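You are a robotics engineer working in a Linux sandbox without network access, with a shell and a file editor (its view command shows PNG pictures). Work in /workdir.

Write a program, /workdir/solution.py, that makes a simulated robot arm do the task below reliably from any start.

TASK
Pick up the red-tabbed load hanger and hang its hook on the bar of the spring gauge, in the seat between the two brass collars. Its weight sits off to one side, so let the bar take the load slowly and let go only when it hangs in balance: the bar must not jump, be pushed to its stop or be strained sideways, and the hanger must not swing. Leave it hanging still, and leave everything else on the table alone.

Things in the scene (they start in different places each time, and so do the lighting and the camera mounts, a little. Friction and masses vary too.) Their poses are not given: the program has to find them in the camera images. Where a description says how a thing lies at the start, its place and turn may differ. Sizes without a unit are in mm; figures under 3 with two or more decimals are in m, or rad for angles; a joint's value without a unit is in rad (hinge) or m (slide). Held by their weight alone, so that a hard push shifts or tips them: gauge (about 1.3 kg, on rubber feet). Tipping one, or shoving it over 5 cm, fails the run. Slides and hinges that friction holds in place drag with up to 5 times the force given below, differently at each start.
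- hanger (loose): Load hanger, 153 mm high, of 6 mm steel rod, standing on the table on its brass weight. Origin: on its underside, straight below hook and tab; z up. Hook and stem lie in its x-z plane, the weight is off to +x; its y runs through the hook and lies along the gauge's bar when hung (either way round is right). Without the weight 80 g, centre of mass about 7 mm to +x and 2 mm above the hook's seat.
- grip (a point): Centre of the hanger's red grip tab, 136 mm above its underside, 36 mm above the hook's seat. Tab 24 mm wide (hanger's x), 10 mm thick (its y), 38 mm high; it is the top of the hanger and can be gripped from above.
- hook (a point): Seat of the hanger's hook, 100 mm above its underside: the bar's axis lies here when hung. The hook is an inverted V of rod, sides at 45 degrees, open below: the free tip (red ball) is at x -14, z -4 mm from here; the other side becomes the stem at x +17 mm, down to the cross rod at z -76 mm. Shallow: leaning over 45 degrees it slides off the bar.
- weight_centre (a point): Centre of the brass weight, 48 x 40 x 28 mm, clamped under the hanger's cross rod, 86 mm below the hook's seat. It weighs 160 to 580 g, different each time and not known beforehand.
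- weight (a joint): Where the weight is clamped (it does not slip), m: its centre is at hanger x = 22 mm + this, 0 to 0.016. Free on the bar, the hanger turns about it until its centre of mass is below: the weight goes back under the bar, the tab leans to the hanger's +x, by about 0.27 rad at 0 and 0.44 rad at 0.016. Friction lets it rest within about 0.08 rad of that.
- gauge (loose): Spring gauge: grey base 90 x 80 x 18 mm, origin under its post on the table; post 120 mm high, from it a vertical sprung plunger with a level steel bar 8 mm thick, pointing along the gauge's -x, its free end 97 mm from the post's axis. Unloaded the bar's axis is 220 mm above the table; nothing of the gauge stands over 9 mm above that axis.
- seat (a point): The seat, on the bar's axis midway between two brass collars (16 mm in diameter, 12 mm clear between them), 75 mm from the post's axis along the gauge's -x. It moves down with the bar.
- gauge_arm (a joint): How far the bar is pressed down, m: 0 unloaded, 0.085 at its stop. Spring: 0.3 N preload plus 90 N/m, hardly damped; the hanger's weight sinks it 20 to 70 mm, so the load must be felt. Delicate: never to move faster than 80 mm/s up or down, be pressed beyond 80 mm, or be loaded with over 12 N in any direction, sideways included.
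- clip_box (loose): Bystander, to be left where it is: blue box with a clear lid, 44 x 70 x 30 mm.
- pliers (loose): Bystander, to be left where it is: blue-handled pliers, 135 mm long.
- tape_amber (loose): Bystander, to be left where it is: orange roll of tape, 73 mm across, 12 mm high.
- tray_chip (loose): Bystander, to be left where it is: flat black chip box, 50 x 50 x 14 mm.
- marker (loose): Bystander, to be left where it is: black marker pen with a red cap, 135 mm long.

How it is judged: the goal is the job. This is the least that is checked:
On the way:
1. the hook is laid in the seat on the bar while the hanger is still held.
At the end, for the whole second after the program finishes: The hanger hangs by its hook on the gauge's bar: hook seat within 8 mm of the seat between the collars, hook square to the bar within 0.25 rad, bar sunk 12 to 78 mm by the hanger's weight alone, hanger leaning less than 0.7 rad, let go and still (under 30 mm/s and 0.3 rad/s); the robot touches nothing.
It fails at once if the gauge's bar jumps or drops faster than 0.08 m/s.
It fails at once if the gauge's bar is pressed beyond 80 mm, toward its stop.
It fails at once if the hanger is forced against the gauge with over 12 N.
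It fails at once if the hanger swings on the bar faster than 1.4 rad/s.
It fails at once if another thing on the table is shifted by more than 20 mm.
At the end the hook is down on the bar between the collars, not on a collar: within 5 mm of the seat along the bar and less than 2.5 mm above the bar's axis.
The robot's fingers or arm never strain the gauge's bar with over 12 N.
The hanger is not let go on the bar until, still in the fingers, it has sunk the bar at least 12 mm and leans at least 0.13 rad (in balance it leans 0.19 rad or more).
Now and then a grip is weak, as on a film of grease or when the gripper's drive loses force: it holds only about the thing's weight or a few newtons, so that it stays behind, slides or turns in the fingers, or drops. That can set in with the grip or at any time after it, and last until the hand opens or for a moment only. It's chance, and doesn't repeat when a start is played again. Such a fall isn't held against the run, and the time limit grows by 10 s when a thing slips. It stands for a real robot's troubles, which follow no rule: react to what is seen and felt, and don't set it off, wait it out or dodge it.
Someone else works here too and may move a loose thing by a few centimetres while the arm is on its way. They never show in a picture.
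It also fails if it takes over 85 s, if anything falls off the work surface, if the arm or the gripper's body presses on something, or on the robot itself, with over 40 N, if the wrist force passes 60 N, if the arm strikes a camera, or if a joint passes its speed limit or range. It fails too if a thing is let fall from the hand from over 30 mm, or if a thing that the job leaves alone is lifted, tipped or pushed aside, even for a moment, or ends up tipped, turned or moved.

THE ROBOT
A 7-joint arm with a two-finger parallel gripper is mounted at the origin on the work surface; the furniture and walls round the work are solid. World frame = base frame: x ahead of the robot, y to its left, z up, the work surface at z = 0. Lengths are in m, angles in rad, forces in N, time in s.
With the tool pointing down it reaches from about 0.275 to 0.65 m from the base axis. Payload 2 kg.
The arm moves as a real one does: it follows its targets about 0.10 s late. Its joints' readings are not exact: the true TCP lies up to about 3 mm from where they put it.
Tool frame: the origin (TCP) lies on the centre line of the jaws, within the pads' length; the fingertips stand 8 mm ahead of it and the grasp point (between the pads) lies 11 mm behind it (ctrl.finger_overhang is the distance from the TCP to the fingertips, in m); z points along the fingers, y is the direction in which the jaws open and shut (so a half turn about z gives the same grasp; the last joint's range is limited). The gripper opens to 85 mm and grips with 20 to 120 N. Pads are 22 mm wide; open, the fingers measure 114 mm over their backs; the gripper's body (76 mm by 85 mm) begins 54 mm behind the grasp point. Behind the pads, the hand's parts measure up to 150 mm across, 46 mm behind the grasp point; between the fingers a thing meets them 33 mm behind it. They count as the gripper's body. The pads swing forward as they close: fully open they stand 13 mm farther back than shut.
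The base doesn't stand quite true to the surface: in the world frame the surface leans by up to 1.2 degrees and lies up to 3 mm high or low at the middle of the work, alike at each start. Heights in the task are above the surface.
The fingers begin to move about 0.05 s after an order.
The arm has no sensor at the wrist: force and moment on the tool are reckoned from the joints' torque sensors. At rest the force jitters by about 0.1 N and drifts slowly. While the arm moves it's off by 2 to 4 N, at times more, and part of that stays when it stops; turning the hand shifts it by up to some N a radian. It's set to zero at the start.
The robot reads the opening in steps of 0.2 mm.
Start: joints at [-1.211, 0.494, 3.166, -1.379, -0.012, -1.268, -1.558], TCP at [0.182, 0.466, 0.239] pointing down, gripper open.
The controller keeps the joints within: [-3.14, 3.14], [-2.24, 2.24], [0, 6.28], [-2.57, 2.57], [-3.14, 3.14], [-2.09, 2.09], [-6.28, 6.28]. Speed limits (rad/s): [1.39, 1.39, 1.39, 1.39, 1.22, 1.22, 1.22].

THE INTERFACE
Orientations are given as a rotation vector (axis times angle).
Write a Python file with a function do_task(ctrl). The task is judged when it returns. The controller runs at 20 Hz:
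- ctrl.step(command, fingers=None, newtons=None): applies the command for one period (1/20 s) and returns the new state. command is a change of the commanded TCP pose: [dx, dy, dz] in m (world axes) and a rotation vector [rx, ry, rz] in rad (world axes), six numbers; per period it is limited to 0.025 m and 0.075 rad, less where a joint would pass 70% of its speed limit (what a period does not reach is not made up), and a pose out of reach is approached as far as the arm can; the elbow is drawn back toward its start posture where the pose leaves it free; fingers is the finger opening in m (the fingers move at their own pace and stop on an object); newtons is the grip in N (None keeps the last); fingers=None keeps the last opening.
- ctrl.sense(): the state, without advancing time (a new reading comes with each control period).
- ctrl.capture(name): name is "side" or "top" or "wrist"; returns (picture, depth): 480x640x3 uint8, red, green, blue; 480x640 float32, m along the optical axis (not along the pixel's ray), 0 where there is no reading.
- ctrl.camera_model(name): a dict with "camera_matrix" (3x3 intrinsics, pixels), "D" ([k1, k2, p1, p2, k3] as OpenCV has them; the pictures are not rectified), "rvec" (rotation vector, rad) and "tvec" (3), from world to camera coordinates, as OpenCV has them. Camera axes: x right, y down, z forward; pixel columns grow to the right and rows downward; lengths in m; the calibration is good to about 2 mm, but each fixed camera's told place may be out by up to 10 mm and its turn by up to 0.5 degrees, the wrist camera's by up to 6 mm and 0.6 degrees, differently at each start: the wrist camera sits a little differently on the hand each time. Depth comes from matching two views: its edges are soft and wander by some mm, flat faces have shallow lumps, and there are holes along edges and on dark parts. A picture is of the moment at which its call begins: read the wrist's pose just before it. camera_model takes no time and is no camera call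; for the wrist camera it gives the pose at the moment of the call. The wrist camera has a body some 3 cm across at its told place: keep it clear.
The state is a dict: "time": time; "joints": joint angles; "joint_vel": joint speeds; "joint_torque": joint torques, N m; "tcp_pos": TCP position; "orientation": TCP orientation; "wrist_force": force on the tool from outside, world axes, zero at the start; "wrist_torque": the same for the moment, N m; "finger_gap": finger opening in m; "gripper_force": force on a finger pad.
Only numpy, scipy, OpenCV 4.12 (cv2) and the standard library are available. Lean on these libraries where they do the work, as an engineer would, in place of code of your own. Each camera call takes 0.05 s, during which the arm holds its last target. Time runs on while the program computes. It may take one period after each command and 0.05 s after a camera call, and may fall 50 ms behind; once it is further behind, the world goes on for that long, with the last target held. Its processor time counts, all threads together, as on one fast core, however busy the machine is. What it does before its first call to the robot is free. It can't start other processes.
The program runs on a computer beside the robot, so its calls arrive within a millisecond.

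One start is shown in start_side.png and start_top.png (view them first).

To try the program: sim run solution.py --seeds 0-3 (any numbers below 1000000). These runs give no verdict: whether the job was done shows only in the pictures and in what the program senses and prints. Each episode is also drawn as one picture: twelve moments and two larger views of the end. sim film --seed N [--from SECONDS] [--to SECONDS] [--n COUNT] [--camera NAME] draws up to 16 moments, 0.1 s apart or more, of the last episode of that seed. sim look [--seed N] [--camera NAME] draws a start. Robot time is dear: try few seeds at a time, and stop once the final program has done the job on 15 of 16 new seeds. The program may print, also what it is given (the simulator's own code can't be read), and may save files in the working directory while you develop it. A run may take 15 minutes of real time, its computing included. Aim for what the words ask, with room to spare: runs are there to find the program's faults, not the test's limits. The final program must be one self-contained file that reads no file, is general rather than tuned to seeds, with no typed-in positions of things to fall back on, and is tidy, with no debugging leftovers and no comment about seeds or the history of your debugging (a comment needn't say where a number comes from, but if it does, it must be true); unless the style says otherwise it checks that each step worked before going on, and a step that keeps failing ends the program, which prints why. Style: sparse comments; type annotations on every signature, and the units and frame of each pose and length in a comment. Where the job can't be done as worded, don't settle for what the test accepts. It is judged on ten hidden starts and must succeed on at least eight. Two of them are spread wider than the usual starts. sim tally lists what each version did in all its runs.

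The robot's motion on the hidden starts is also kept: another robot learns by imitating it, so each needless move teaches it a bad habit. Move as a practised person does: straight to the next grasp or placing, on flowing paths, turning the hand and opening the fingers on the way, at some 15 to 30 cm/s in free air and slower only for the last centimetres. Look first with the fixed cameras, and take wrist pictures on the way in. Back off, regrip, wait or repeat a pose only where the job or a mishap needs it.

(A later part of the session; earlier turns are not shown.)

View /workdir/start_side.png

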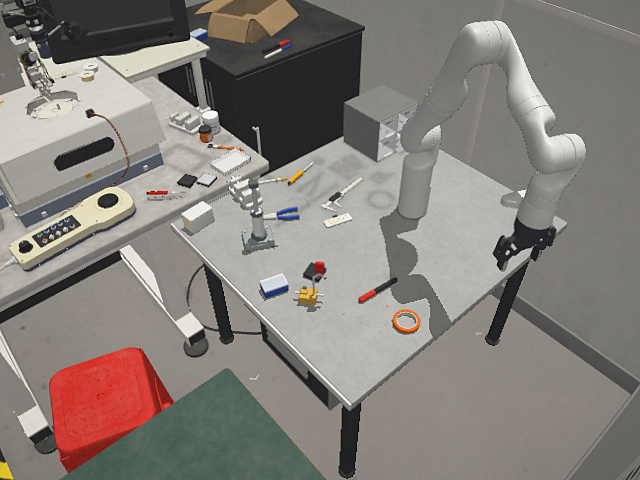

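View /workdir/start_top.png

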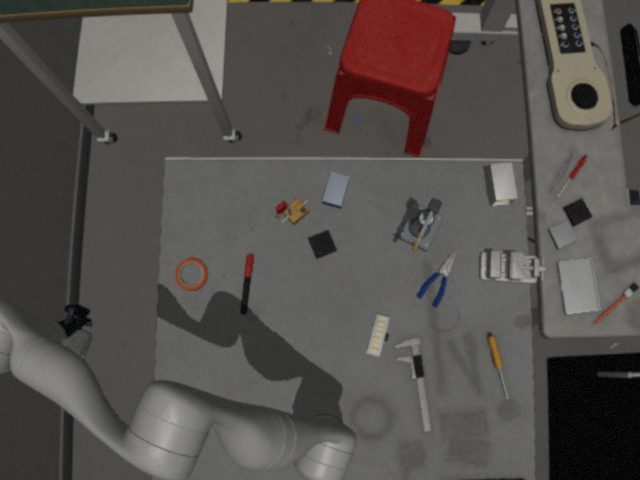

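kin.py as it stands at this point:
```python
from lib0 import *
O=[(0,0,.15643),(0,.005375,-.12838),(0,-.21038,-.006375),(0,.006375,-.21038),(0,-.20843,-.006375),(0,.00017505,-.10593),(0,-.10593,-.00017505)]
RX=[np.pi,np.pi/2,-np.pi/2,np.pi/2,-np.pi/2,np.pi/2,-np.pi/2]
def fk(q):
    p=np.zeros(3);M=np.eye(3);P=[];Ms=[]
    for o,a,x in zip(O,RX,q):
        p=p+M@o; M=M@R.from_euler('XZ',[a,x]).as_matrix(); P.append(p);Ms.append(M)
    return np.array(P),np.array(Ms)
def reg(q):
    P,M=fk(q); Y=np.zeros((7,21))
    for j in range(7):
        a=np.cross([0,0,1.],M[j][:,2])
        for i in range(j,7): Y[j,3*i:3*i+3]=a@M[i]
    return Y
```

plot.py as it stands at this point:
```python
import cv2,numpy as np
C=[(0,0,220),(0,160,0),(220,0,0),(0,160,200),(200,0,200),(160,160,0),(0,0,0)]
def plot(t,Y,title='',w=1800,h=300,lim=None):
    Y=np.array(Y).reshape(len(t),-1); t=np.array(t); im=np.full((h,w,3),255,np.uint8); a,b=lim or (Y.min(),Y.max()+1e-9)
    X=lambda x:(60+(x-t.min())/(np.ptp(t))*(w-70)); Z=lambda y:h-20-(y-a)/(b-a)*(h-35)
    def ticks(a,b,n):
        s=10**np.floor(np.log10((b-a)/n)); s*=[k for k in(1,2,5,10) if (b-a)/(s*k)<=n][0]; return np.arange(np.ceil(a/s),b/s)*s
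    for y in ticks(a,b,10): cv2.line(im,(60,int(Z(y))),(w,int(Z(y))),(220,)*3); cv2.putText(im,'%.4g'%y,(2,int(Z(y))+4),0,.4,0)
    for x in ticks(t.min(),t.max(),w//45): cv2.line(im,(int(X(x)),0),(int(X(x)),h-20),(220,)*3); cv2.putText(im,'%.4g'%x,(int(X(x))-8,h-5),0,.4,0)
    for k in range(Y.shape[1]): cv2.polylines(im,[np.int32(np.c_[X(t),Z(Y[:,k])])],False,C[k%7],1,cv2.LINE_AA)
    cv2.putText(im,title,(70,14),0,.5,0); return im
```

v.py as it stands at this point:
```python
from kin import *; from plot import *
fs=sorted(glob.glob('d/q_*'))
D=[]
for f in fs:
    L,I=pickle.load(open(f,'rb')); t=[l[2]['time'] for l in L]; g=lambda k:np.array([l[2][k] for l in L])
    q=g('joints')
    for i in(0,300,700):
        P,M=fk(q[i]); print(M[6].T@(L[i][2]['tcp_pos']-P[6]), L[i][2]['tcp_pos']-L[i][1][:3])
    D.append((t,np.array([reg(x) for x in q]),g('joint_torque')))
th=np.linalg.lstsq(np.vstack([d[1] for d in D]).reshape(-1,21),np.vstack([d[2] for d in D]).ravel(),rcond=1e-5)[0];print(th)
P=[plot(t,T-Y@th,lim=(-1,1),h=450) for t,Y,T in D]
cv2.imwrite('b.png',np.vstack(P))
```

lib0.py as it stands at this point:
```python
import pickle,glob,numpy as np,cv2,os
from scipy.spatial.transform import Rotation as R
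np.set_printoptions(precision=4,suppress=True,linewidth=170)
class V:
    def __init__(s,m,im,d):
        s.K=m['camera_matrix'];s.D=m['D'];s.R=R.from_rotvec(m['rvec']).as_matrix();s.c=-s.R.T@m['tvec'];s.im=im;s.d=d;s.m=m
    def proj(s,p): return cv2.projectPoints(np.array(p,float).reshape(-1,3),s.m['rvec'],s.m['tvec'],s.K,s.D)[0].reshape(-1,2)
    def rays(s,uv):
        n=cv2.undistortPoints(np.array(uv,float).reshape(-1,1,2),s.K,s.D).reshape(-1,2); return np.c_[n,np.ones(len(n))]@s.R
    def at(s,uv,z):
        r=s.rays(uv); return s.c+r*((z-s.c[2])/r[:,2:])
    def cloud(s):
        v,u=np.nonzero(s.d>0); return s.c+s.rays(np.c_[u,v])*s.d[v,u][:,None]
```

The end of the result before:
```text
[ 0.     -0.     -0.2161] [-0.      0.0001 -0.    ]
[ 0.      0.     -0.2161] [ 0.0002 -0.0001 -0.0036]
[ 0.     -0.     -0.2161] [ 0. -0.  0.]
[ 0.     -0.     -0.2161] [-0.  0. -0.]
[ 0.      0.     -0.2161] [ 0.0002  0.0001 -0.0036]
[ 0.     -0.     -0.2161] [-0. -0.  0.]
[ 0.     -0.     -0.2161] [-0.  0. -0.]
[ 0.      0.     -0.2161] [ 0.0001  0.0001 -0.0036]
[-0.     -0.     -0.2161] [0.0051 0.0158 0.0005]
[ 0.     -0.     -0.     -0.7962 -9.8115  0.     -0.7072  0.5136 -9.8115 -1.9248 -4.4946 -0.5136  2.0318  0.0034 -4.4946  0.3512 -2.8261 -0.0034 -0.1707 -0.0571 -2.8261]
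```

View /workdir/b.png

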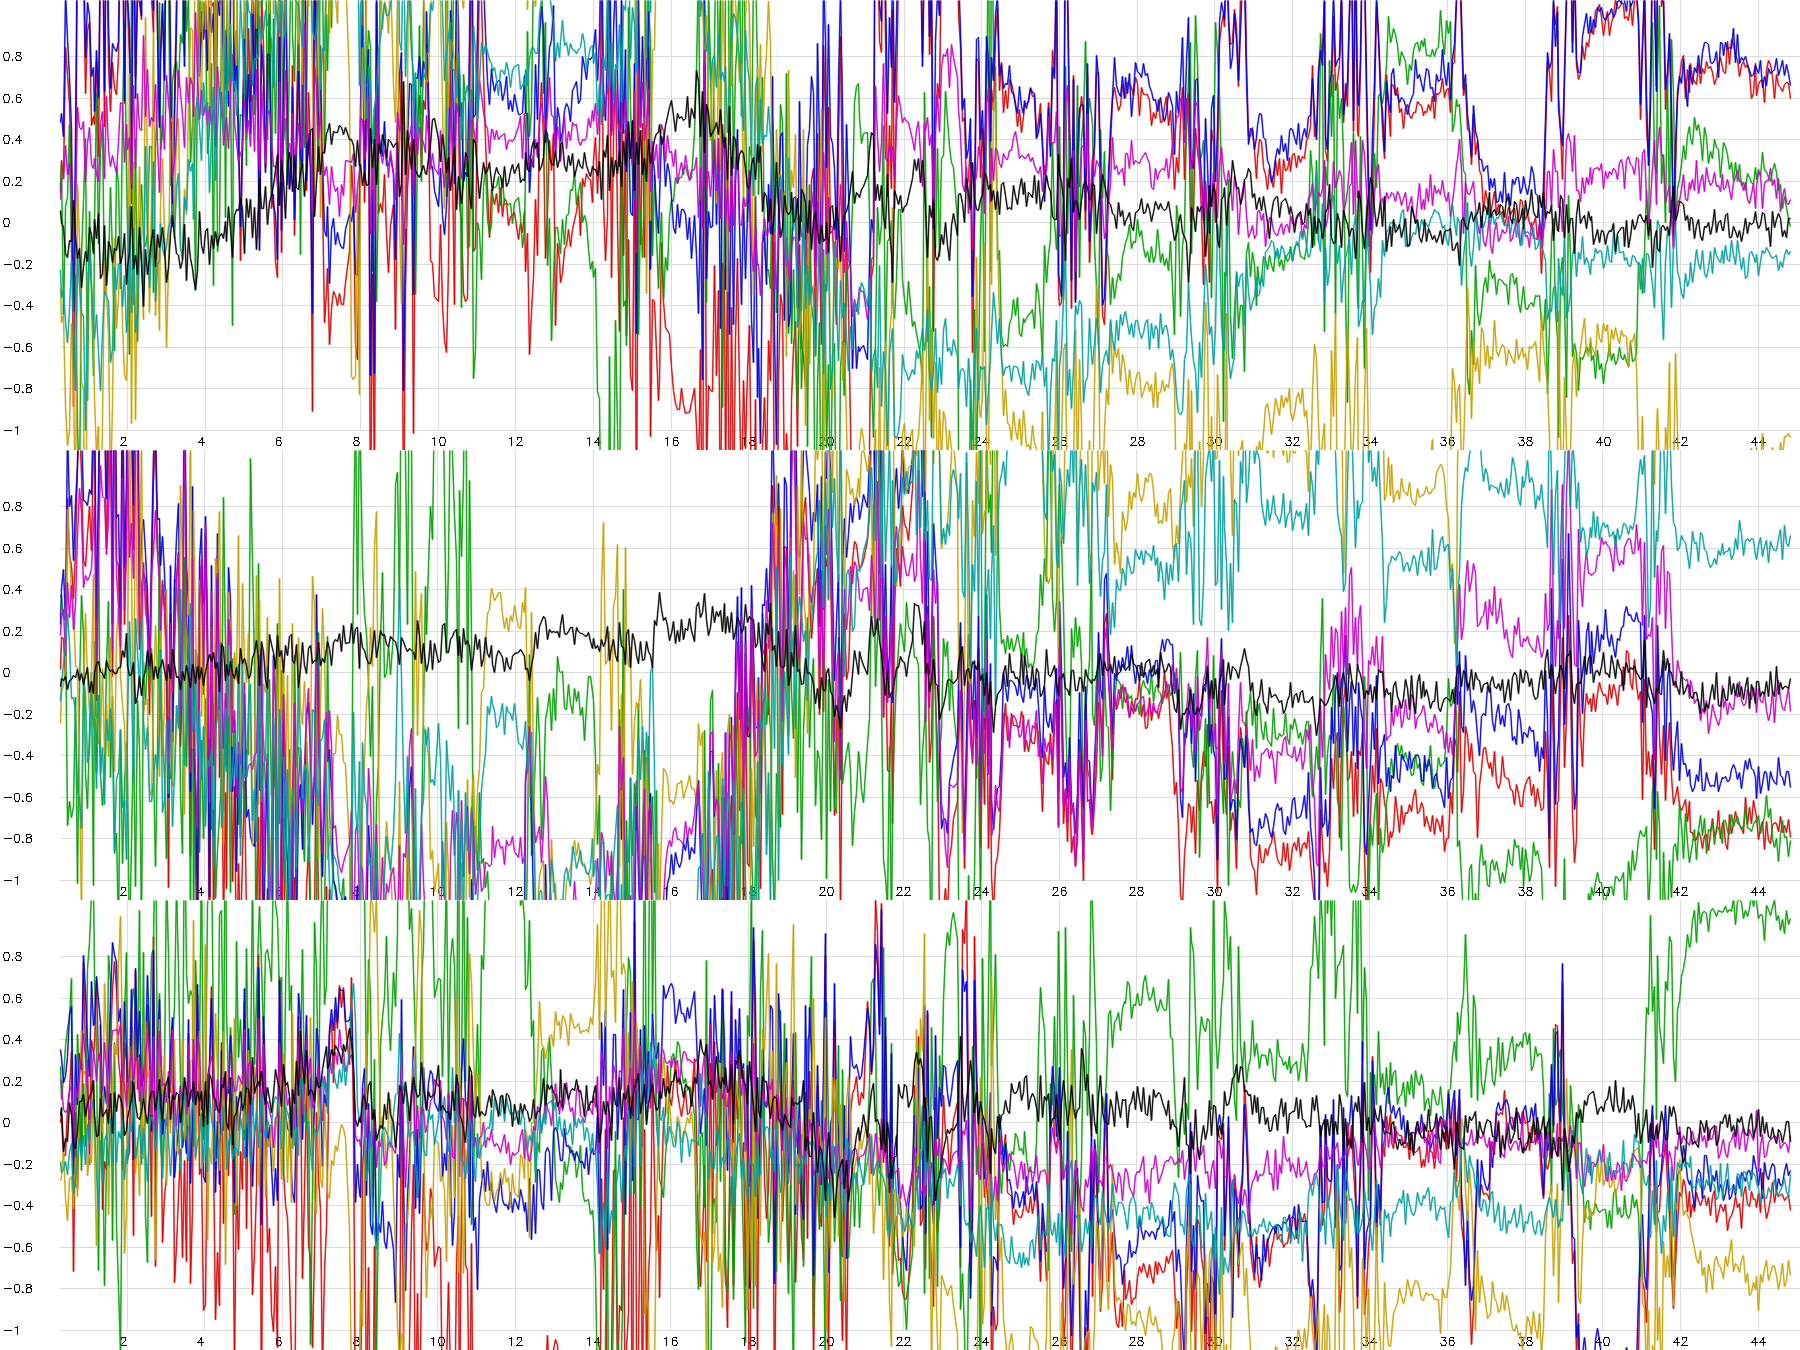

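```bash
cd /workdir; cat > v.py <<'E'
from kin import *; from plot import *
from scipy.ndimage import uniform_filter1d as uf
fs=sorted(glob.glob('d/q_*'))
P=[]
for f in fs:
    L,I=pickle.load(open(f,'rb')); g=lambda k:np.array([l[2][k] for l in L]); t=g('time'); F=g('wrist_force')
    v=np.gradient(g('tcp_pos'),t,axis=0); sp=np.linalg.norm(v,axis=1); M=R.from_rotvec(g('orientation')).as_matrix(); qd=np.gradient(g('joints'),t,axis=0)
    mv=sp>.01; one=np.ones(len(t)); print(f,mv.sum())
    for k in range(3):
      for name,A in dict(c=np.c_[one],R=np.c_[one,M[:,k,:2]],dir=np.c_[one,M[:,k,:2],v/(sp[:,None]+.002)],dirv=np.c_[one,M[:,k,:2],v[:,k]/(sp+.002),v[:,k]],yaw=np.c_[one,M[:,:,0],v[:,k]/(sp+.002)],j=np.c_[one,M[:,k,:2],np.tanh(qd/.02)]).items():
        c=np.linalg.lstsq(A[mv],F[mv,k],rcond=1e-2)[0]; r=F[:,k]-A@c
        if k==2 or name=='dir': print(k,name,round(r[mv].std(),3),c.round(2),[round(np.mean(r[mv][j:]*r[mv][:-j])/r[mv].var(),2) for j in(1,2,3,5,10,20)])
    P.append(plot(t,np.c_[F[:,2],uf(F[:,2],15),v[:,2]/(sp+.002)],h=400))
cv2.imwrite('b.png',np.vstack(P))
E
python3 v.py
```

View /workdir/b.png

```text
d/q_334902.pkl 431
0 dir 1.022 [-1.55 -2.49  3.36 -0.9   0.06  0.  ] [np.float64(0.13), np.float64(0.0), np.float64(-0.01), np.float64(0.01), np.float64(-0.04), np.float64(-0.04)]
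1 dir 1.025 [ 4.98 -2.18  4.24  0.33 -1.01  0.15] [np.float64(0.17), np.float64(0.04), np.float64(0.03), np.float64(0.07), np.float64(0.03), np.float64(0.02)]
2 c 1.211 [0.03] [np.float64(0.35), np.float64(0.3), np.float64(0.35), np.float64(0.25), np.float64(0.25), np.float64(0.1)]
2 R 1.132 [-0.14 -3.6   0.  ] [np.float64(0.27), np.float64(0.21), np.float64(0.28), np.float64(0.17), np.float64(0.18), np.float64(0.01)]
2 dir 0.982 [-0.29 -2.69  0.   -0.12 -0.13 -1.01] [np.float64(0.04), np.float64(-0.03), np.float64(0.05), np.float64(-0.09), np.float64(0.02), np.float64(-0.04)]
2 dirv 0.982 [-0.25 -2.71 -0.   -0.87 -2.26] [np.float64(0.04), np.float64(-0.03), np.float64(0.05), np.float64(-0.09), np.float64(0.02), np.float64(-0.05)]
2 yaw 0.983 [-0.24 -0.04 -0.06 -2.73 -1.01] [np.float64(0.04), np.float64(-0.03), np.float64(0.05), np.float64(-0.09), np.float64(0.02), np.float64(-0.05)]
2 j 0.984 [-0.37 -3.31  0.    0.19  0.41 -0.16 -0.78 -0.07 -0.17  0.08] [np.float64(0.04), np.float64(-0.03), np.float64(0.04), np.float64(-0.1), np.float64(0.02), np.float64(-0.04)]
d/q_378336.pkl 428
0 dir 0.977 [-2.29  6.02 -1.03 -1.01 -0.2  -0.09] [np.float64(0.08), np.float64(0.07), np.float64(0.01), np.float64(-0.1), np.float64(-0.07), np.float64(-0.02)]
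1 dir 0.973 [-4.02  4.62  0.05  0.4  -1.31  0.16] [np.float64(0.14), np.float64(-0.01), np.float64(-0.01), np.float64(-0.03), np.float64(0.05), np.float64(-0.05)]
2 c 1.315 [-1.06] [np.float64(0.55), np.float64(0.47), np.float64(0.4), np.float64(0.39), np.float64(0.31), np.float64(0.19)]
2 R 1.206 [-0.85  4.37 -0.  ] [np.float64(0.47), np.float64(0.37), np.float64(0.28), np.float64(0.27), np.float64(0.18), np.float64(0.09)]
2 dir 1.009 [-0.89  5.76 -0.   -0.14  0.13 -1.12] [np.float64(0.23), np.float64(0.1), np.float64(-0.02), np.float64(-0.0), np.float64(0.01), np.float64(-0.01)]
2 dirv 1.012 [-0.98  5.59  0.   -1.24  1.24] [np.float64(0.23), np.float64(0.1), np.float64(-0.02), np.float64(0.0), np.float64(0.02), np.float64(-0.0)]
2 yaw 1.01 [-0.07 -0.66 -0.77  6.04 -1.12] [np.float64(0.23), np.float64(0.09), np.float64(-0.02), np.float64(-0.0), np.float64(0.01), np.float64(-0.02)]
2 j 1.014 [-0.68  6.37 -0.   -0.36  0.34 -0.11 -0.56 -0.43  0.16 -0.18] [np.float64(0.24), np.float64(0.11), np.float64(-0.02), np.float64(-0.01), np.float64(-0.01), np.float64(-0.0)]
d/q_405573.pkl 429
0 dir 0.968 [-1.7   0.32  1.87 -1.    0.04 -0.01] [np.float64(0.21), np.float64(0.09), np.float64(-0.04), np.float64(-0.03), np.float64(0.04), np.float64(0.03)]
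1 dir 0.985 [-0.33 -0.19  1.39 -0.03 -1.05  0.36] [np.float64(0.08), np.float64(-0.03), np.float64(-0.08), np.float64(0.06), np.float64(-0.0), np.float64(0.06)]
2 c 1.136 [-0.19] [np.float64(0.35), np.float64(0.21), np.float64(0.22), np.float64(0.16), np.float64(0.06), np.float64(0.03)]
2 R 1.133 [-0.23 -0.71  0.03] [np.float64(0.35), np.float64(0.21), np.float64(0.21), np.float64(0.16), np.float64(0.06), np.float64(0.02)]
2 dir 1.009 [-0.18  0.56 -0.03  0.04  0.35 -0.85] [np.float64(0.19), np.float64(0.02), np.float64(0.03), np.float64(-0.03), np.float64(-0.06), np.float64(-0.04)]
2 dirv 1.015 [-0.31  0.15 -0.01 -0.79 -1.65] [np.float64(0.19), np.float64(0.03), np.float64(0.04), np.float64(-0.02), np.float64(-0.06), np.float64(-0.04)]
2 yaw 1.015 [-0.37 -0.01  0.09  0.31 -0.89] [np.float64(0.19), np.float64(0.03), np.float64(0.04), np.float64(-0.02), np.float64(-0.06), np.float64(-0.04)]
2 j 1.009 [-0.29  0.5  -0.02 -0.07  0.4   0.02 -0.35 -0.18  0.23 -0.14] [np.float64(0.19), np.float64(0.02), np.float64(0.04), np.float64(-0.03), np.float64(-0.07), np.float64(-0.03)]
```

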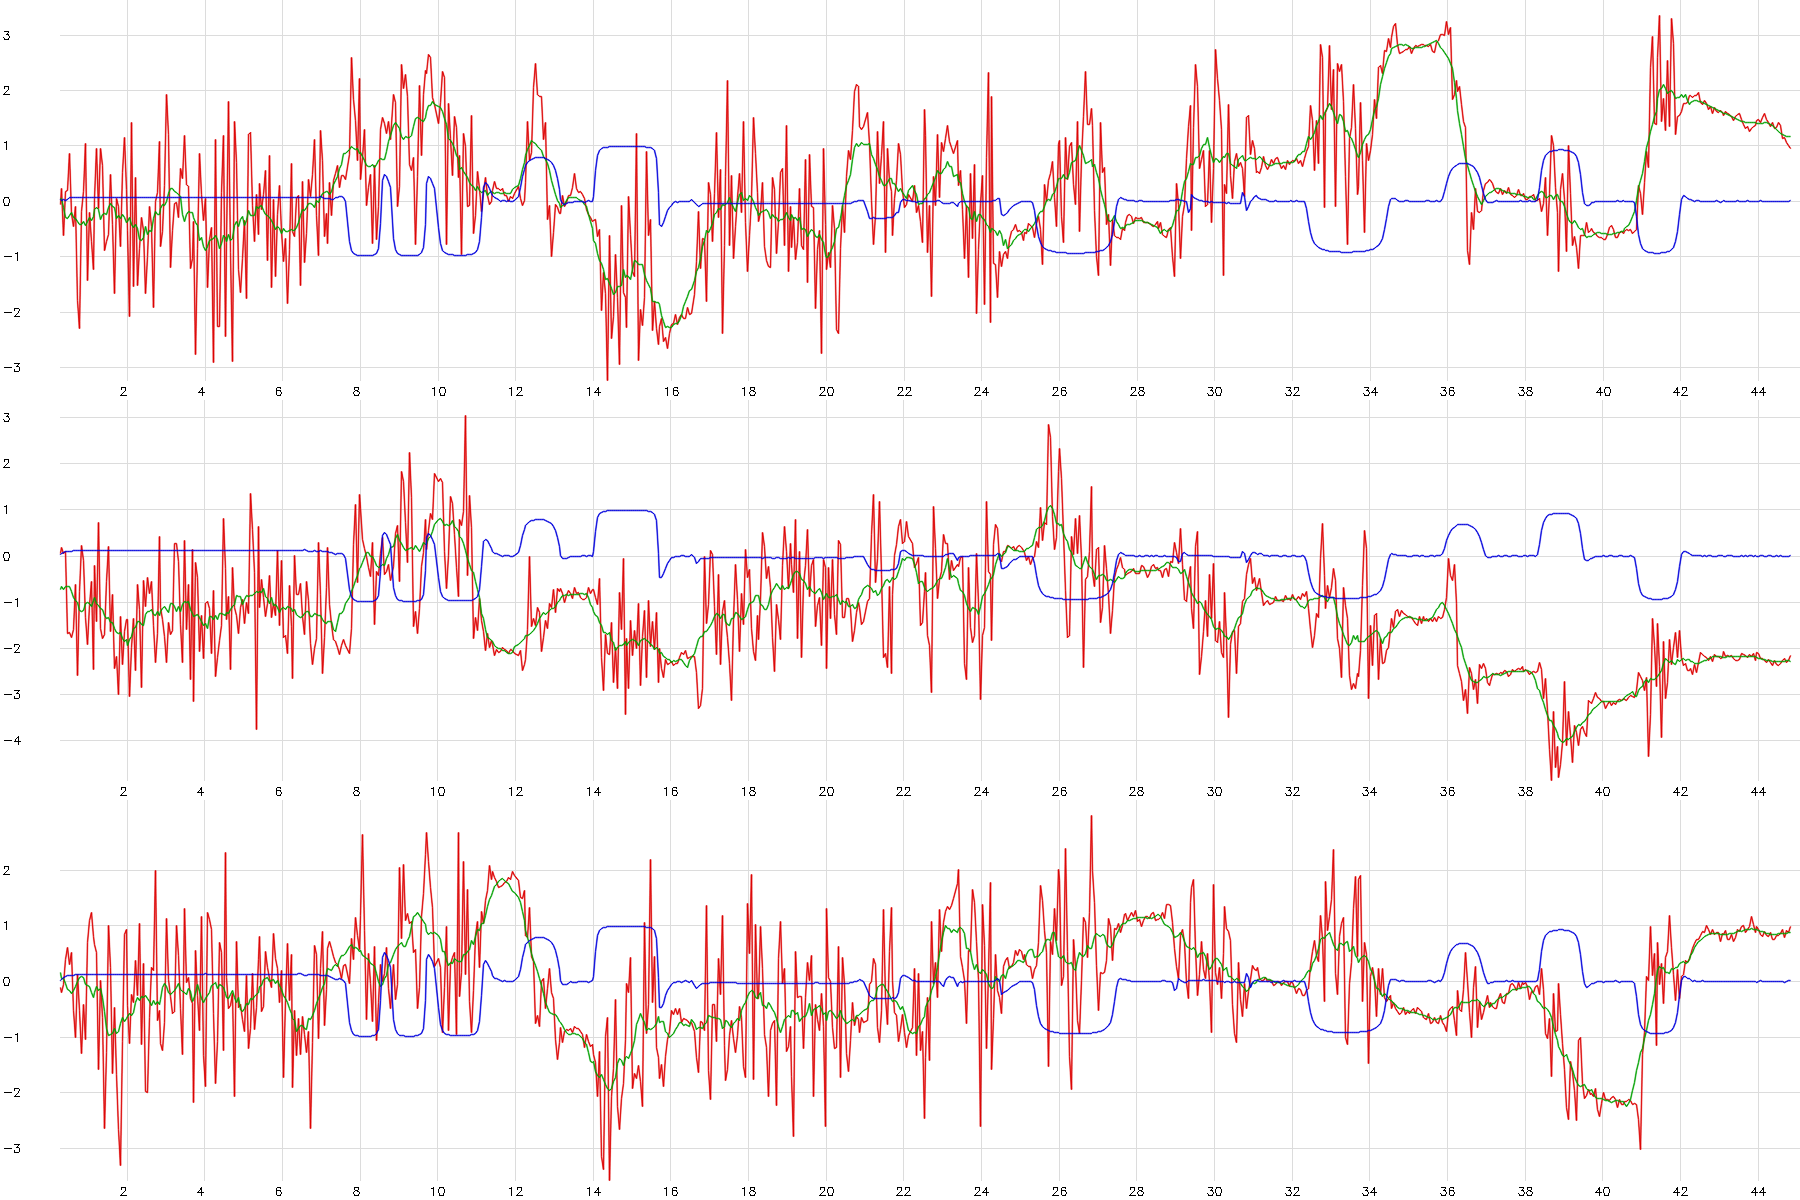

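```bash
cd /workdir; cat > v.py <<'E'
from lib0 import *
fs=sorted(glob.glob('d/p_*'),key=os.path.getmtime)
r=[]
for f in fs:
    o=pickle.load(open(f,'rb')); v=V(*o['wrist']); s=o['s']; M=R.from_rotvec(s['orientation']).as_matrix()
    uv=v.proj(s['tcp_pos']+np.array([[x,y*.04265,-.005] for y in(1,-1) for x in(-.011,.011)])@M.T)
    im=cv2.resize(v.im,None,fx=2,fy=2,interpolation=cv2.INTER_NEAREST)
    for p in uv: cv2.circle(im,tuple(np.int32(p*2+1)),2,(255,0,0),-1)
    r.append(np.hstack([im[570:810,220:460],im[570:810,900:1140]]))
    print(v.im[340,182],v.im[340,492],v.im[290,190],v.im[315,162])
print(uv)
L,I=pickle.load(open('d/q_334902.pkl','rb'))
z=lambda im,x,y:cv2.resize(im[y:y+200,x:x+120],None,fx=4,fy=4,interpolation=cv2.INTER_NEAREST)
def dv(d,a,b): return cv2.applyColorMap(np.uint8(np.clip((d-a)/(b-a),0,1)*255),cv2.COLORMAP_TURBO)*(d>0)[...,None].astype(np.uint8)
cv2.imwrite('a.png',np.vstack([np.hstack(r[:4]),np.hstack(r[4:]),np.hstack([z(I[5][4],270,170),z(dv(I[5][5],.1,.4),270,170),z(I[8][4],240,0),z(dv(I[8][5],.1,.45),240,0)])])[...,::-1])
E
python3 v.py
```

View /workdir/a.png

```text
[19 20 28] [22 26 25] [148 146 141] [ 98 103 104]
[30 30 32] [32 34 35] [170 165 158] [33 34 32]
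[17 20 16] [15 18 18] [164 157 151] [88 90 92]
[169 158 147] [42 39 37] [166 156 146] [17 24 25]
[32 33 33] [26 28 27] [169 164 160] [30 29 31]
[24 29 27] [17 20 17] [170 167 162] [13 10 17]
[16 18 17] [22 22 24] [151 145 138] [86 91 92]
[158 152 145] [19 12 17] [160 153 147] [21 23 23]
[[179.309  287.4798]
 [184.4272 357.3546]
 [474.6655 287.6739]
 [468.8265 357.3693]]
```

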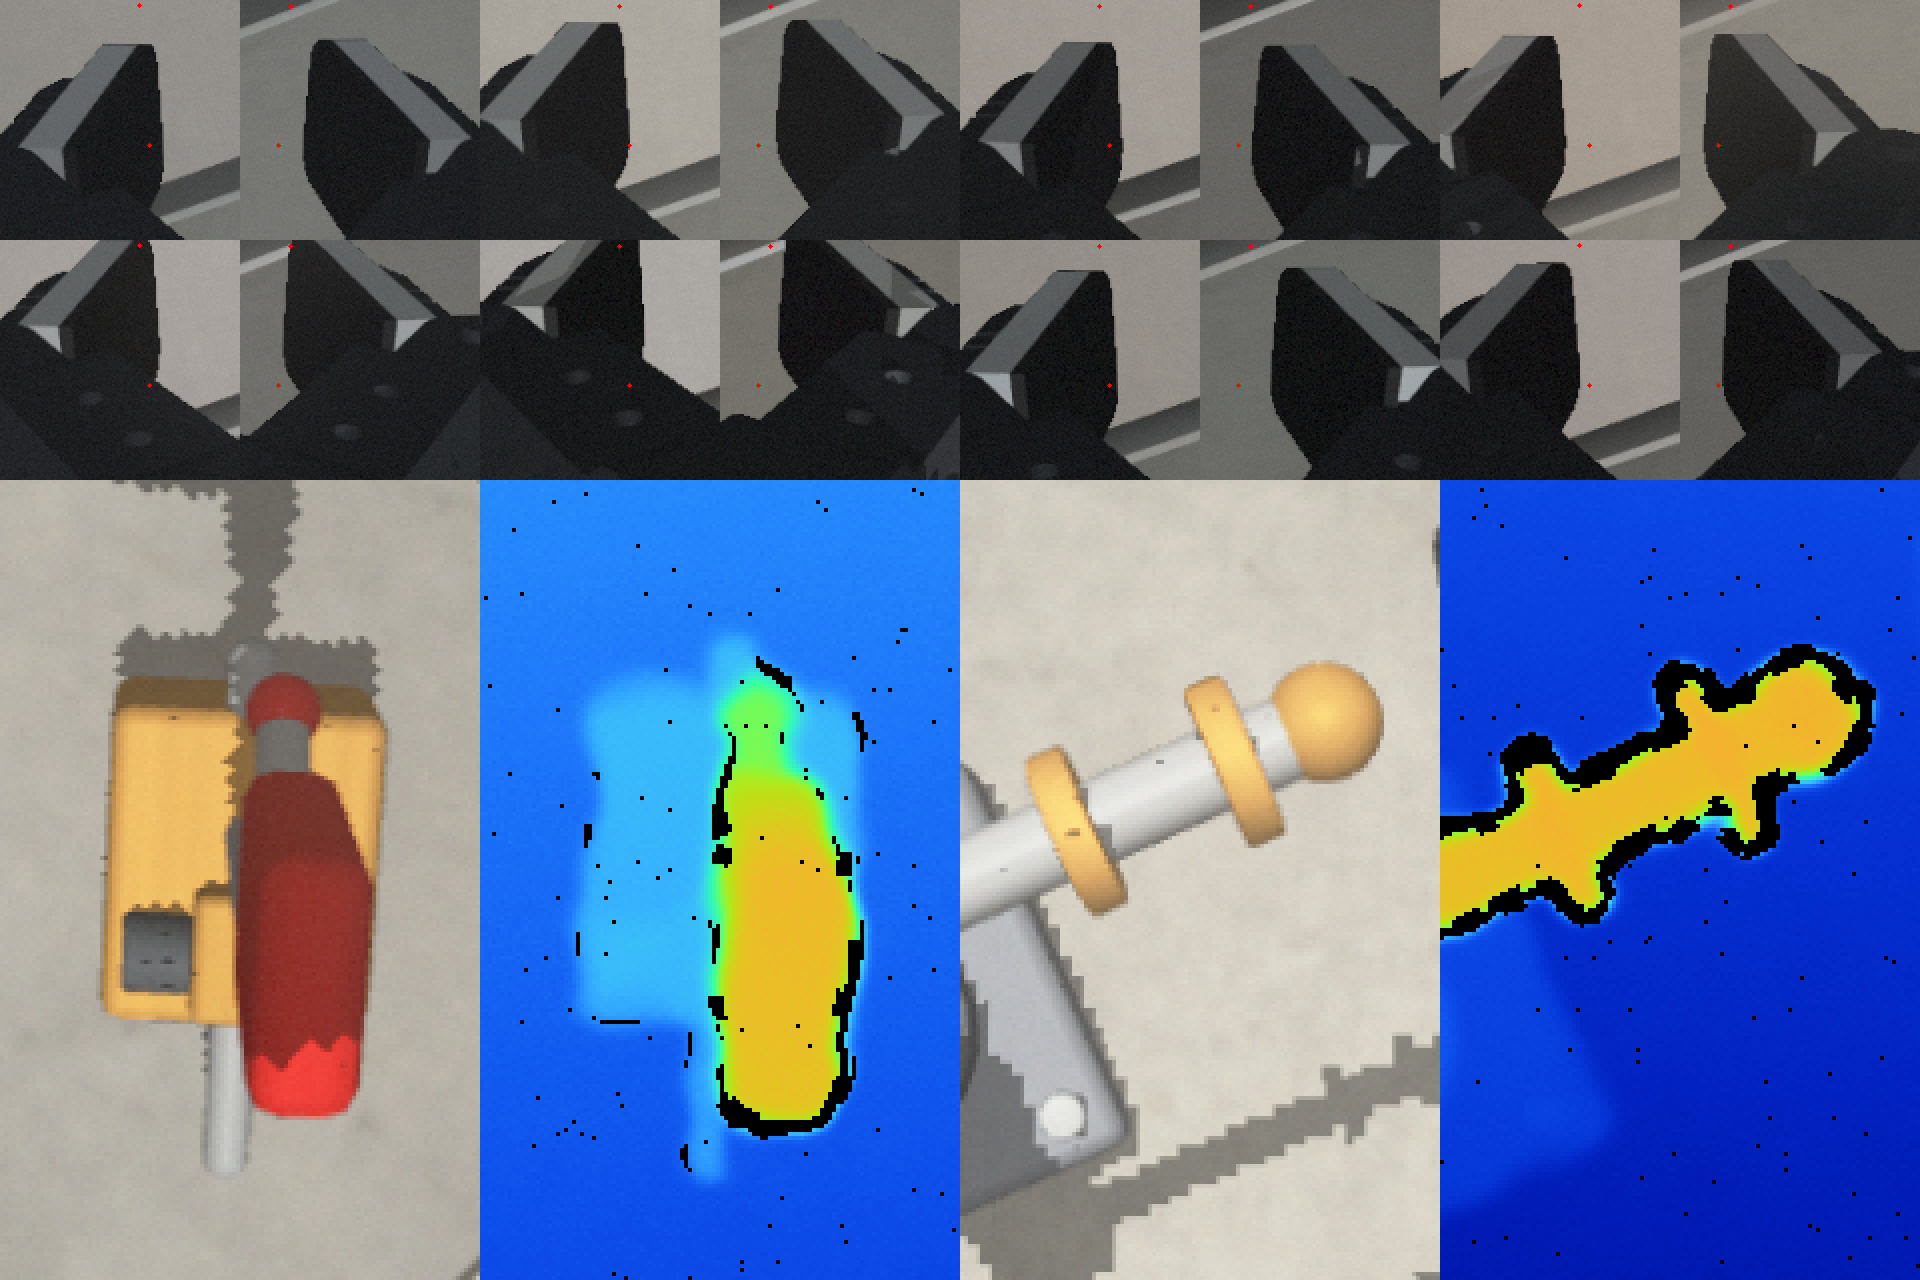

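```bash
cd /workdir; cat > part1.py <<'E'
"""Hang the load hanger on the spring gauge and let it go in balance.

Units are m, rad, N and s. Frames:
  table:  the base frame turned and lifted so that the work surface is z = 0 (the default).
  tool:   origin at the TCP, z along the fingers, y across the jaws.
  hanger: origin at the hook's seat, z up the tab, x toward the weight.
A hand pose is [x, y, z, yaw, lean]: the TCP in the table frame, the heading of the tool's x,
and the tilt of the hand's top toward that heading.
"""
from collections import deque
from dataclasses import dataclass
from typing import Any, Callable

import cv2
import numpy as np
from scipy.optimize import least_squares
from scipy.spatial import cKDTree
from scipy.spatial.transform import Rotation

Array = np.ndarray

UP = np.array([0.0, 0.0, 1.0])
FLIP = np.diag([1.0, -1.0, -1.0])  # upright hanger axes <-> axes of a tool pointing down

# Hanger, m in the hanger frame.
SEAT_HEIGHT = 0.100
TAB_CENTRE = np.array([0.0, 0.0, 0.036])
TAB_SIZE = np.array([0.024, 0.010, 0.038])
TIP_CENTRE = np.array([-0.014, 0.0, -0.004])
TIP_RADIUS = 0.004
WEIGHT_SIZE = np.array([0.048, 0.040, 0.028])
WEIGHT_DROP = 0.086
EDGE_RADIUS = 0.0025
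GRIP = np.array([0.0, 0.0, 0.028])  # where the TCP goes
ROD_CENTRE = np.array([0.007, 0.0, 0.002])
ROD_LOAD = 0.080 * 9.81  # N
LOAD_RANGE = (0.240 * 9.81, 0.660 * 9.81)  # N, whole hanger

# Gauge, m: heights above the table, other lengths along the bar toward its free end.
BAR_HEIGHT = 0.220
BAR_RADIUS = 0.004
POST_TO_SEAT = 0.075
BRASS_FROM_SEAT = np.array([-0.0075, 0.0075, 0.017])  # the collars and the end knob
PRELOAD = 0.3  # N
SPRING = 90.0  # N/m

# Outermost corner of each open pad as the wrist camera sees it: x and z, m in the tool frame.
PAD_CORNER = (-0.0085, -0.005)

OUTLINE_ANGLES = np.arange(24) * np.pi / 12
OUTLINE = np.c_[np.cos(OUTLINE_ANGLES), np.sin(OUTLINE_ANGLES)]  # directions in the picture


class Failure(Exception):
    """The job cannot go on."""


@dataclass
class Hanger:
    seat: Array  # m; table frame when standing, tool frame when held
    axes: Array  # the hanger's axes as columns, same frame
    offset: float  # m, hanger x of the weight's centre

    def place(self, points: Array) -> Array:
        """Hanger-frame points in the frame of this pose, m."""
        return self.seat + points @ self.axes.T


@dataclass
class Gauge:
    seat: Array  # m, table frame, bar unloaded
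    along: Array  # level unit vector toward the bar's free end


def wrap(angle: float) -> float:
    return (angle + np.pi) % (2 * np.pi) - np.pi


def heading(vector: Array) -> float:
    return float(np.arctan2(vector[1], vector[0]))


def upright(yaw: float, lean: float = 0.0) -> Array:
    """Axes turned by yaw about z, with z then leaning toward their x."""
    return Rotation.from_euler("ZY", [yaw, lean]).as_matrix()


def fit_plane(points: Array) -> tuple[Array, Array]:
    """Axes of the surface near z = 0 and (a, b, c) of z = a x + b y + c, in the points' frame."""
    design = np.c_[points[:, :2], np.ones(len(points))]
    plane = np.zeros(3)
    for band in (0.025, 0.010, 0.005, 0.003):
        near = np.abs(points[:, 2] - design @ plane) < band
        plane = np.linalg.lstsq(design[near], points[near, 2], rcond=None)[0]
    return Rotation.from_rotvec([plane[1], -plane[0], 0.0]).as_matrix(), plane


# ---------------------------------------------------------------- seeing

class View:
    """A picture with its camera's axes and centre (m, table frame). Pixels are (column, row)."""

    def __init__(self, picture: Array, depth: Array, model: dict, axes: Array, centre: Array) -> None:
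        self.hsv = cv2.cvtColor(picture, cv2.COLOR_RGB2HSV)
        self.depth = depth
        self.matrix, self.distortion = model["camera_matrix"], model["D"]
        self.focal = float(self.matrix[0, 0])
        self.axes, self.centre = axes, centre

    def red(self) -> Array:
        return (cv2.inRange(self.hsv, (0, 110, 45), (7, 255, 255))
                | cv2.inRange(self.hsv, (171, 110, 45), (180, 255, 255)))

    def brass(self) -> Array:
        return cv2.inRange(self.hsv, (14, 85, 55), (34, 255, 255))

    def normalised(self, pixels: Array) -> Array:
        pixels = np.asarray(pixels, float).reshape(-1, 1, 2)
        if not len(pixels):
            return np.empty((0, 2))
        return cv2.undistortPoints(pixels, self.matrix, self.distortion).reshape(-1, 2)

    def rays(self, pixels: Array) -> Array:
        flat = self.normalised(pixels)
        return np.c_[flat, np.ones(len(flat))] @ self.axes.T

    def at_height(self, pixels: Array, height: float) -> Array:
        rays = self.rays(pixels)
        return self.centre + rays * (height - self.centre[2]) / rays[:, 2:]

    def points(self, pixels: Array) -> Array:
        """Table-frame points of those pixels that have a depth."""
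        depth = self.depth[pixels[:, 1], pixels[:, 0]]
        return self.centre + self.rays(pixels[depth > 0]) * depth[depth > 0, None]

    def cloud(self, stride: int) -> Array:
        return self.points(pixels_of(self.depth[::stride, ::stride] > 0) * stride)

    def project(self, points: Array) -> Array:
        local = (points.reshape(-1, 3) - self.centre) @ self.axes
        return cv2.projectPoints(local, np.zeros(3), np.zeros(3), self.matrix, self.distortion)[0].reshape(-1, 2)

    def blob_outline(self, pixels: Array) -> Array:
        """How far a blob reaches in each OUTLINE direction, in rectified pixels."""
        hull = cv2.convexHull(pixels.astype(np.int32))
        return (self.normalised(hull) @ OUTLINE.T).max(axis=0) * self.focal + 0.3

    def model_outline(self, points: Array, radius: float) -> Array:
        """The same for the hull of balls of this radius round the points (m, table frame)."""
        local = (points.reshape(-1, 3) - self.centre) @ self.axes
        reach = local[:, :2] @ OUTLINE.T / local[:, 2:]
        return (reach + radius / local[:, 2:] * np.hypot(1.0, reach)).max(axis=0) * self.focal


def pixels_of(mask: Array) -> Array:
    found = cv2.findNonZero(mask.astype(np.uint8))
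    return np.empty((0, 2), int) if found is None else found.reshape(-1, 2)


def blobs(mask: Array, least: int) -> list[Array]:
    """Pixels of each connected patch with at least this area."""
    count, labels, stats, _ = cv2.connectedComponentsWithStats(mask)
    return [pixels_of(labels[y:y + h, x:x + w] == i) + (x, y)
            for i, (x, y, w, h, area) in zip(range(1, count), stats[1:]) if area >= least]


def in_reach(points: Array) -> Array:
    """Which points (m, table frame) lie over the part of the table in front of the arm."""
    radius = np.hypot(points[..., 0], points[..., 1])
    return (radius > 0.24) & (radius < 0.75) & (points[..., 0] > 0.15) & (np.abs(points[..., 1]) < 0.42)


def camera_shift(view: View, gap: float) -> Array:
    """Error of the wrist camera's told place (m), from the open pads in a tool-frame view."""
    normal, target = np.zeros((3, 3)), np.zeros(3)
    value = cv2.medianBlur(np.ascontiguousarray(view.hsv[..., 2]), 3)
    for side in (1, -1):
        corner = np.array([PAD_CORNER[0], side * gap / 2, PAD_CORNER[1]])
        left, top = view.project(corner)[0].astype(int) - 50
        patch = value[top:top + 110, left:left + 100]
        dark = blobs(patch < (np.percentile(patch, 5) + np.median(patch[:12])) / 2, 200)
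        if not dark:
            raise Failure("the wrist camera does not show the fingertips")
        pad = max(dark, key=lambda blob: blob[:, 1].sum()) + (left, top)
        row = pad[:, 1].min()
        column = side * np.mean([(side * pad[pad[:, 1] == row + i, 0]).max() + 0.5 for i in range(8, 16)])
        ray = view.rays(np.array([column, row - 0.5]))[0]
        across = np.eye(3) - np.outer(ray, ray) / (ray @ ray)
        normal += across
        target += across @ (corner - view.centre)
    return np.linalg.solve(normal, target)


def spot_hanger(views: list[View]) -> Hanger | None:
    """Rough pose from the fixed cameras: a red patch standing over the end of a brass one."""
    sightings = []
    for index, view in enumerate(views):
        tabs = [view.at_height(blob.mean(axis=0), SEAT_HEIGHT + TAB_CENTRE[2])[0]
                for blob in blobs(view.red(), 25) if len(blob) < 400]
        joined = cv2.morphologyEx(view.brass(), cv2.MORPH_CLOSE, np.ones((7, 7), np.uint8))
        for blob in blobs(joined, 120):
            weight = view.at_height(blob.mean(axis=0), SEAT_HEIGHT - WEIGHT_DROP)[0]
            for tab in tabs:
                arm = (weight - tab)[:2]
                if in_reach(tab) and 0.010 < np.linalg.norm(arm) < 0.055:
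                    sightings.append((index, tab, arm))
    if not sightings:
        return None
    groups = [[other for other in sightings if np.linalg.norm(other[1] - tab) < 0.04] for _, tab, _ in sightings]
    group = max(groups, key=lambda members: len({member[0] for member in members}))
    tab, arm = (np.mean([member[i] for member in group], axis=0) for i in (1, 2))
    return Hanger(tab - TAB_CENTRE, upright(heading(arm)), float(np.linalg.norm(arm)))


def spot_gauge(views: list[View], hand: Array) -> Gauge | None:
    """Rough pose from the fixed cameras, ignoring what is near the hand (m, table frame)."""
    cloud = np.vstack([view.cloud(1) for view in views])
    tall = cloud[np.abs(cloud[:, 2] - BAR_HEIGHT + 0.005) < 0.035]
    tall = tall[in_reach(tall) & (np.linalg.norm(tall[:, :2] - hand[:2], axis=1) > 0.11), :2]
    if len(tall) < 10:
        return None
    head = np.median(tall[max(cKDTree(tall).query_ball_point(tall, 0.03), key=len)], axis=0)

    # Each camera's evidence is mapped onto the bar's level and searched for a post and a heading.
    cell, half = 0.002, 70
    steps = np.arange(-half, half + 1) * cell
    grid = np.stack(np.meshgrid(head[0] + steps, head[1] + steps, BAR_HEIGHT, indexing="ij"), axis=-1)
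    angles = np.arange(120) * np.pi / 60
    ways = np.c_[np.cos(angles), np.sin(angles)]
    posts = np.mgrid[-14:15, -14:15].reshape(2, -1).T

    def along_bar(image: Array, distances: Array) -> Array:
        image = cv2.GaussianBlur(image.astype(np.float32), (0, 0), 1.5).ravel()
        strides = np.array([len(steps), 1])
        spokes = np.rint(ways[:, None] * distances[:, None] / cell).astype(int) @ strides
        return image[((posts + half) @ strides)[:, None, None] + spokes].mean(axis=2)

    scores = []
    for view in views:
        pixels = np.clip(np.rint(view.project(grid)).astype(int), 0, np.array(view.depth.shape[::-1]) - 1)
        column, row = pixels.T.reshape(2, len(steps), -1)
        level = ((grid - view.centre) @ view.axes[:, 2])[..., 0]
        value = view.hsv[row, column, 2]
        scores.append(along_bar(view.depth[row, column] < level + 0.06, np.linspace(0.0, 0.09, 10))
                      + along_bar(view.brass()[row, column] > 0, POST_TO_SEAT + BRASS_FROM_SEAT).clip(0, 0.5)
                      + 0.5 * along_bar(value < 0.7 * np.median(value), np.zeros(1)))
    best = int(np.argmax(sum(score.max(axis=0) for score in scores)))
    post = head + cell * np.mean([posts[score[:, best].argmax()] for score in scores], axis=0)
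    return Gauge(np.r_[post + POST_TO_SEAT * ways[best], BAR_HEIGHT], np.r_[ways[best], 0.0])


def hanger_outlines(view: View, hanger: Hanger) -> Array:
    """Outlines of the tab, the hook's tip and the weight, for a pose in the view's frame."""
    corners = np.mgrid[-1:2:2, -1:2:2, -1:2:2].reshape(3, -1).T
    tab = TAB_CENTRE + corners * (TAB_SIZE / 2 - EDGE_RADIUS)
    weight = (hanger.offset, 0.0, -WEIGHT_DROP) + corners * (WEIGHT_SIZE / 2 - EDGE_RADIUS)
    return np.array([view.model_outline(hanger.place(points), radius)
                     for points, radius in ((tab, EDGE_RADIUS), (TIP_CENTRE, TIP_RADIUS), (weight, EDGE_RADIUS))])


def located_blobs(view: View, mask: Array, least: int) -> list[tuple[Array, Array]]:
    """Blobs with their median points (m, the view's frame)."""
    sampled = [(blob, view.points(blob[::1 + len(blob) // 200])) for blob in blobs(mask, least)]
    return [(blob, np.median(points, axis=0)) for blob, points in sampled if len(points) >= 5]


def nearer_than(view: View, mask: Array, depth: float) -> Array:
    """The mask without broad patches beyond this depth (m) and the depth holes beside them."""
    far = ((mask > 0) & (view.depth > depth)).astype(np.uint8)
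    far = cv2.erode(cv2.dilate(far, np.ones((3, 3), np.uint8)), np.ones((11, 11), np.uint8))
    far = cv2.dilate(far, np.ones((31, 31), np.uint8)) > 0
    return mask * ~(far & ((view.depth == 0) | (view.depth > depth)))


def measure_standing(view: View, guess: Hanger) -> Hanger | None:
    """Table-frame pose of the standing hanger from a wrist picture taken above it."""
    reds = located_blobs(view, nearer_than(view, view.red(), view.centre[2] - 0.06), 40)
    tabs = [(blob, at) for blob, at in reds if 0.12 < at[2] < 0.17 and np.linalg.norm(at - guess.seat) < 0.13]
    if not tabs:
        return None
    tab, tab_at = max(tabs, key=lambda item: len(item[0]))
    parts = [blob for blob, at in located_blobs(view, view.brass(), 60)
             if 0.017 < at[2] < 0.06 and np.linalg.norm((at - tab_at)[:2]) < 0.075]
    if not parts:
        return None
    weight = np.vstack(parts)
    tips = [blob for blob, at in reds if blob is not tab and at[2] > 0.05 and np.linalg.norm((at - tab_at)[:2]) < 0.03]
    seen = np.array([view.blob_outline(blob) for blob in (tab, max(tips, key=len, default=tab), weight)])
    trust = np.array([[1.0], [0.5 * bool(tips)], [1.0]])
    surface, plane = fit_plane(view.cloud(12))

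    def pose(x: Array) -> Hanger:
        foot = np.array([x[0], x[1], plane @ (x[0], x[1], 1.0)])
        return Hanger(foot + (SEAT_HEIGHT + x[4]) * surface[:, 2], surface @ upright(x[2]), x[3])

    def misfit(x: Array) -> Array:
        return np.r_[(trust * (hanger_outlines(view, pose(x)) - seen)).ravel(), 500 * x[4]]

    yaw = heading(view.at_height(weight.mean(axis=0), WEIGHT_SIZE[2])[0] - tab_at)
    fit = least_squares(misfit, [tab_at[0], tab_at[1], yaw, 0.03, 0.0], x_scale=[1, 1, 30, 1, 1],
                        loss="soft_l1", ftol=1e-3, max_nfev=20)
    return pose(fit.x) if np.mean(np.abs(fit.fun)) < 1.5 and 0.017 < fit.x[3] < 0.043 else None


def bar_points(view: View, guess: Gauge, ahead: Callable[[Array], Array]) -> Array:
    cloud = view.cloud(3)
    return cloud


def measure_gauge(view: View, guess: Gauge, hand: Array) -> Gauge | None:
    """Seat and heading of the unloaded bar from a wrist picture; hand is the hook (m, table frame)."""
    level = (view.centre[2] - BAR_HEIGHT + 0.03) / 0.75
    cloud = view.points(pixels_of((view.depth[:330:2, ::2] > 0) & (view.depth[:330:2, ::2] < level)) * 2)
    cloud = cloud[(np.abs(cloud[:, 2] - BAR_HEIGHT) < 0.016)
                  & (np.linalg.norm(cloud - guess.seat, axis=1) < 0.15)
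                  & (np.linalg.norm((cloud - hand)[:, :2], axis=1) > 0.024)]
    if len(cloud) < 150:
        return None
    line = cv2.fitLine(cloud[:, :2].astype(np.float32), cv2.DIST_L2, 0, 1e-4, 1e-3).ravel().astype(float)
    along, middle = np.r_[line[:2], 0.0], np.r_[line[2:], 0.0]
    along *= np.sign(along @ guess.along)
    across = np.cross(UP, along)
    crest = cloud[np.abs((cloud - middle) @ across) < 0.002]
    if len(crest) < 30:
        return None
    height = np.percentile(crest[:, 2], 35) - BAR_RADIUS

    marks = []
    for blob in blobs(view.brass(), 80):
        outline = view.blob_outline(blob) / view.focal
        ray = view.axes @ np.r_[2 * outline @ OUTLINE / len(OUTLINE), 1.0]
        mark = view.centre + ray * (height - view.centre[2]) / ray[2]
        if len(blob) < 1200 and blob[:, 1].min() > 0 and abs((mark - middle) @ across) < 0.006:
            marks.append(mark)
    marks.sort(key=lambda mark: mark @ along)
    for first in range(len(marks) - 2):
        seats = np.array(marks[first:first + 3]) - np.outer(BRASS_FROM_SEAT, along)
        if np.ptp(seats, axis=0).max() < 0.0025:
            return Gauge(seats[:2].mean(axis=0), along)
    return None
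E
cat > t1.py <<'E'
from part1 import *
import part1,pickle,glob,os,time
np.set_printoptions(precision=4,suppress=True,linewidth=170)
def mk(m,im,d):
    A=Rotation.from_rotvec(m['rvec']).as_matrix().T; return View(im,d,m,A,-A@m['tvec'])
def tool(v,s):
    M=Rotation.from_rotvec(s['orientation']).as_matrix(); v.centre=M.T@(v.centre-s['tcp_pos']); v.axes=M.T@v.axes; return v
def lev(vs):
    pl=[]
    for v in vs:
        c=v.cloud(4); pl.append(fit_plane(c[in_reach(c)&(abs(c[:,1])<.35)])[1])
    p=np.mean(pl,0); return Rotation.from_rotvec([p[1],-p[0],0]).as_matrix(),UP*p[2],p
def tab(v,L,o): v.centre=L.T@(v.centre-o); v.axes=L.T@v.axes; return v
for f in sorted(glob.glob('d/p_*'),key=os.path.getmtime):
    o=pickle.load(open(f,'rb')); t=time.time(); vs=[mk(*o[n]) for n in('side','top')]; L,og,p=lev(vs); vs=[tab(v,L,og) for v in vs]
    h=spot_hanger(vs); g=spot_gauge(vs,o['s']['tcp_pos'])
    print(f,p,camera_shift(tool(mk(*o['wrist']),o['s']),o['s']['finger_gap'])*1000,h.seat,round(heading(h.axes[:,0]),2),round(h.offset,4),g.seat,round(heading(-g.along),2),round(time.time()-t,2))
ls=part1.least_squares
def spy(*a,**k):
    r=ls(*a,**k); print('    ',r.x,r.nfev,np.abs(r.fun).mean().round(2),[r.fun[i*24:i*24+24:3].round(1) for i in range(3)]); return r
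part1.least_squares=spy
for f in sorted(glob.glob('d/q_*')):
    _,I=pickle.load(open(f,'rb')); vs=[mk(*i[3:]) for i in I[:2]]; L,og,p=lev(vs); vs=[tab(v,L,og) for v in vs]
    h=spot_hanger(vs); g=spot_gauge(vs,I[0][2]['tcp_pos']); sh=camera_shift(tool(mk(*I[2][3:]),I[2][2]),.0853); print(f)
    for i in I[3:]:
        v=mk(*i[3:]); v.centre+=Rotation.from_rotvec(i[2]['orientation']).apply(sh); pw=fit_plane(v.cloud(12))[1]; v=tab(v,L,og); t=time.time()
        if i[0]=='h':
            r=measure_standing(v,h); print(r and (r.seat,heading(r.axes[:,0]),r.offset),round(time.time()-t,3),pw,pw@[*i[2]['tcp_pos'][:2],1])
        else:
            r=measure_gauge(v,g,np.zeros(3)); print(r and (r.seat,heading(-r.along)),round(time.time()-t,3),pw,fit_plane(v.cloud(12))[1]@[*g.seat[:2],1])
E
python3 t1.py
```

```text
Traceback (most recent call last):
  File "/workdir/t1.py", line 17, in <module>
    print(f,p,camera_shift(tool(mk(*o['wrist']),o['s']),o['s']['finger_gap'])*1000,h.seat,round(heading(h.axes[:,0]),2),round(h.offset,4),g.seat,round(heading(-g.along),2),round(time.time()-t,2))
              ~~~~~~~~~~~~^^^^^^^^^^^^^^^^^^^^^^^^^^^^^^^^^^^^^^^^^^^^^^^^^^^
  File "/workdir/part1.py", line 181, in camera_shift
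    dark = blobs(patch < (np.percentile(patch, 5) + np.median(patch[:12])) / 2, 200)
  File "/workdir/part1.py", line 162, in blobs
    count, labels, stats, _ = cv2.connectedComponentsWithStats(mask)
                              ~~~~~~~~~~~~~~~~~~~~~~~~~~~~~~~~^^^^^^
cv2.error: OpenCV(4.12.0) :-1: error: (-5:Bad argument) in function 'connectedComponentsWithStats'
> Overload resolution failed:
>  - image data type = bool is not supported
>  - Expected Ptr<cv::UMat> for argument 'image'
```

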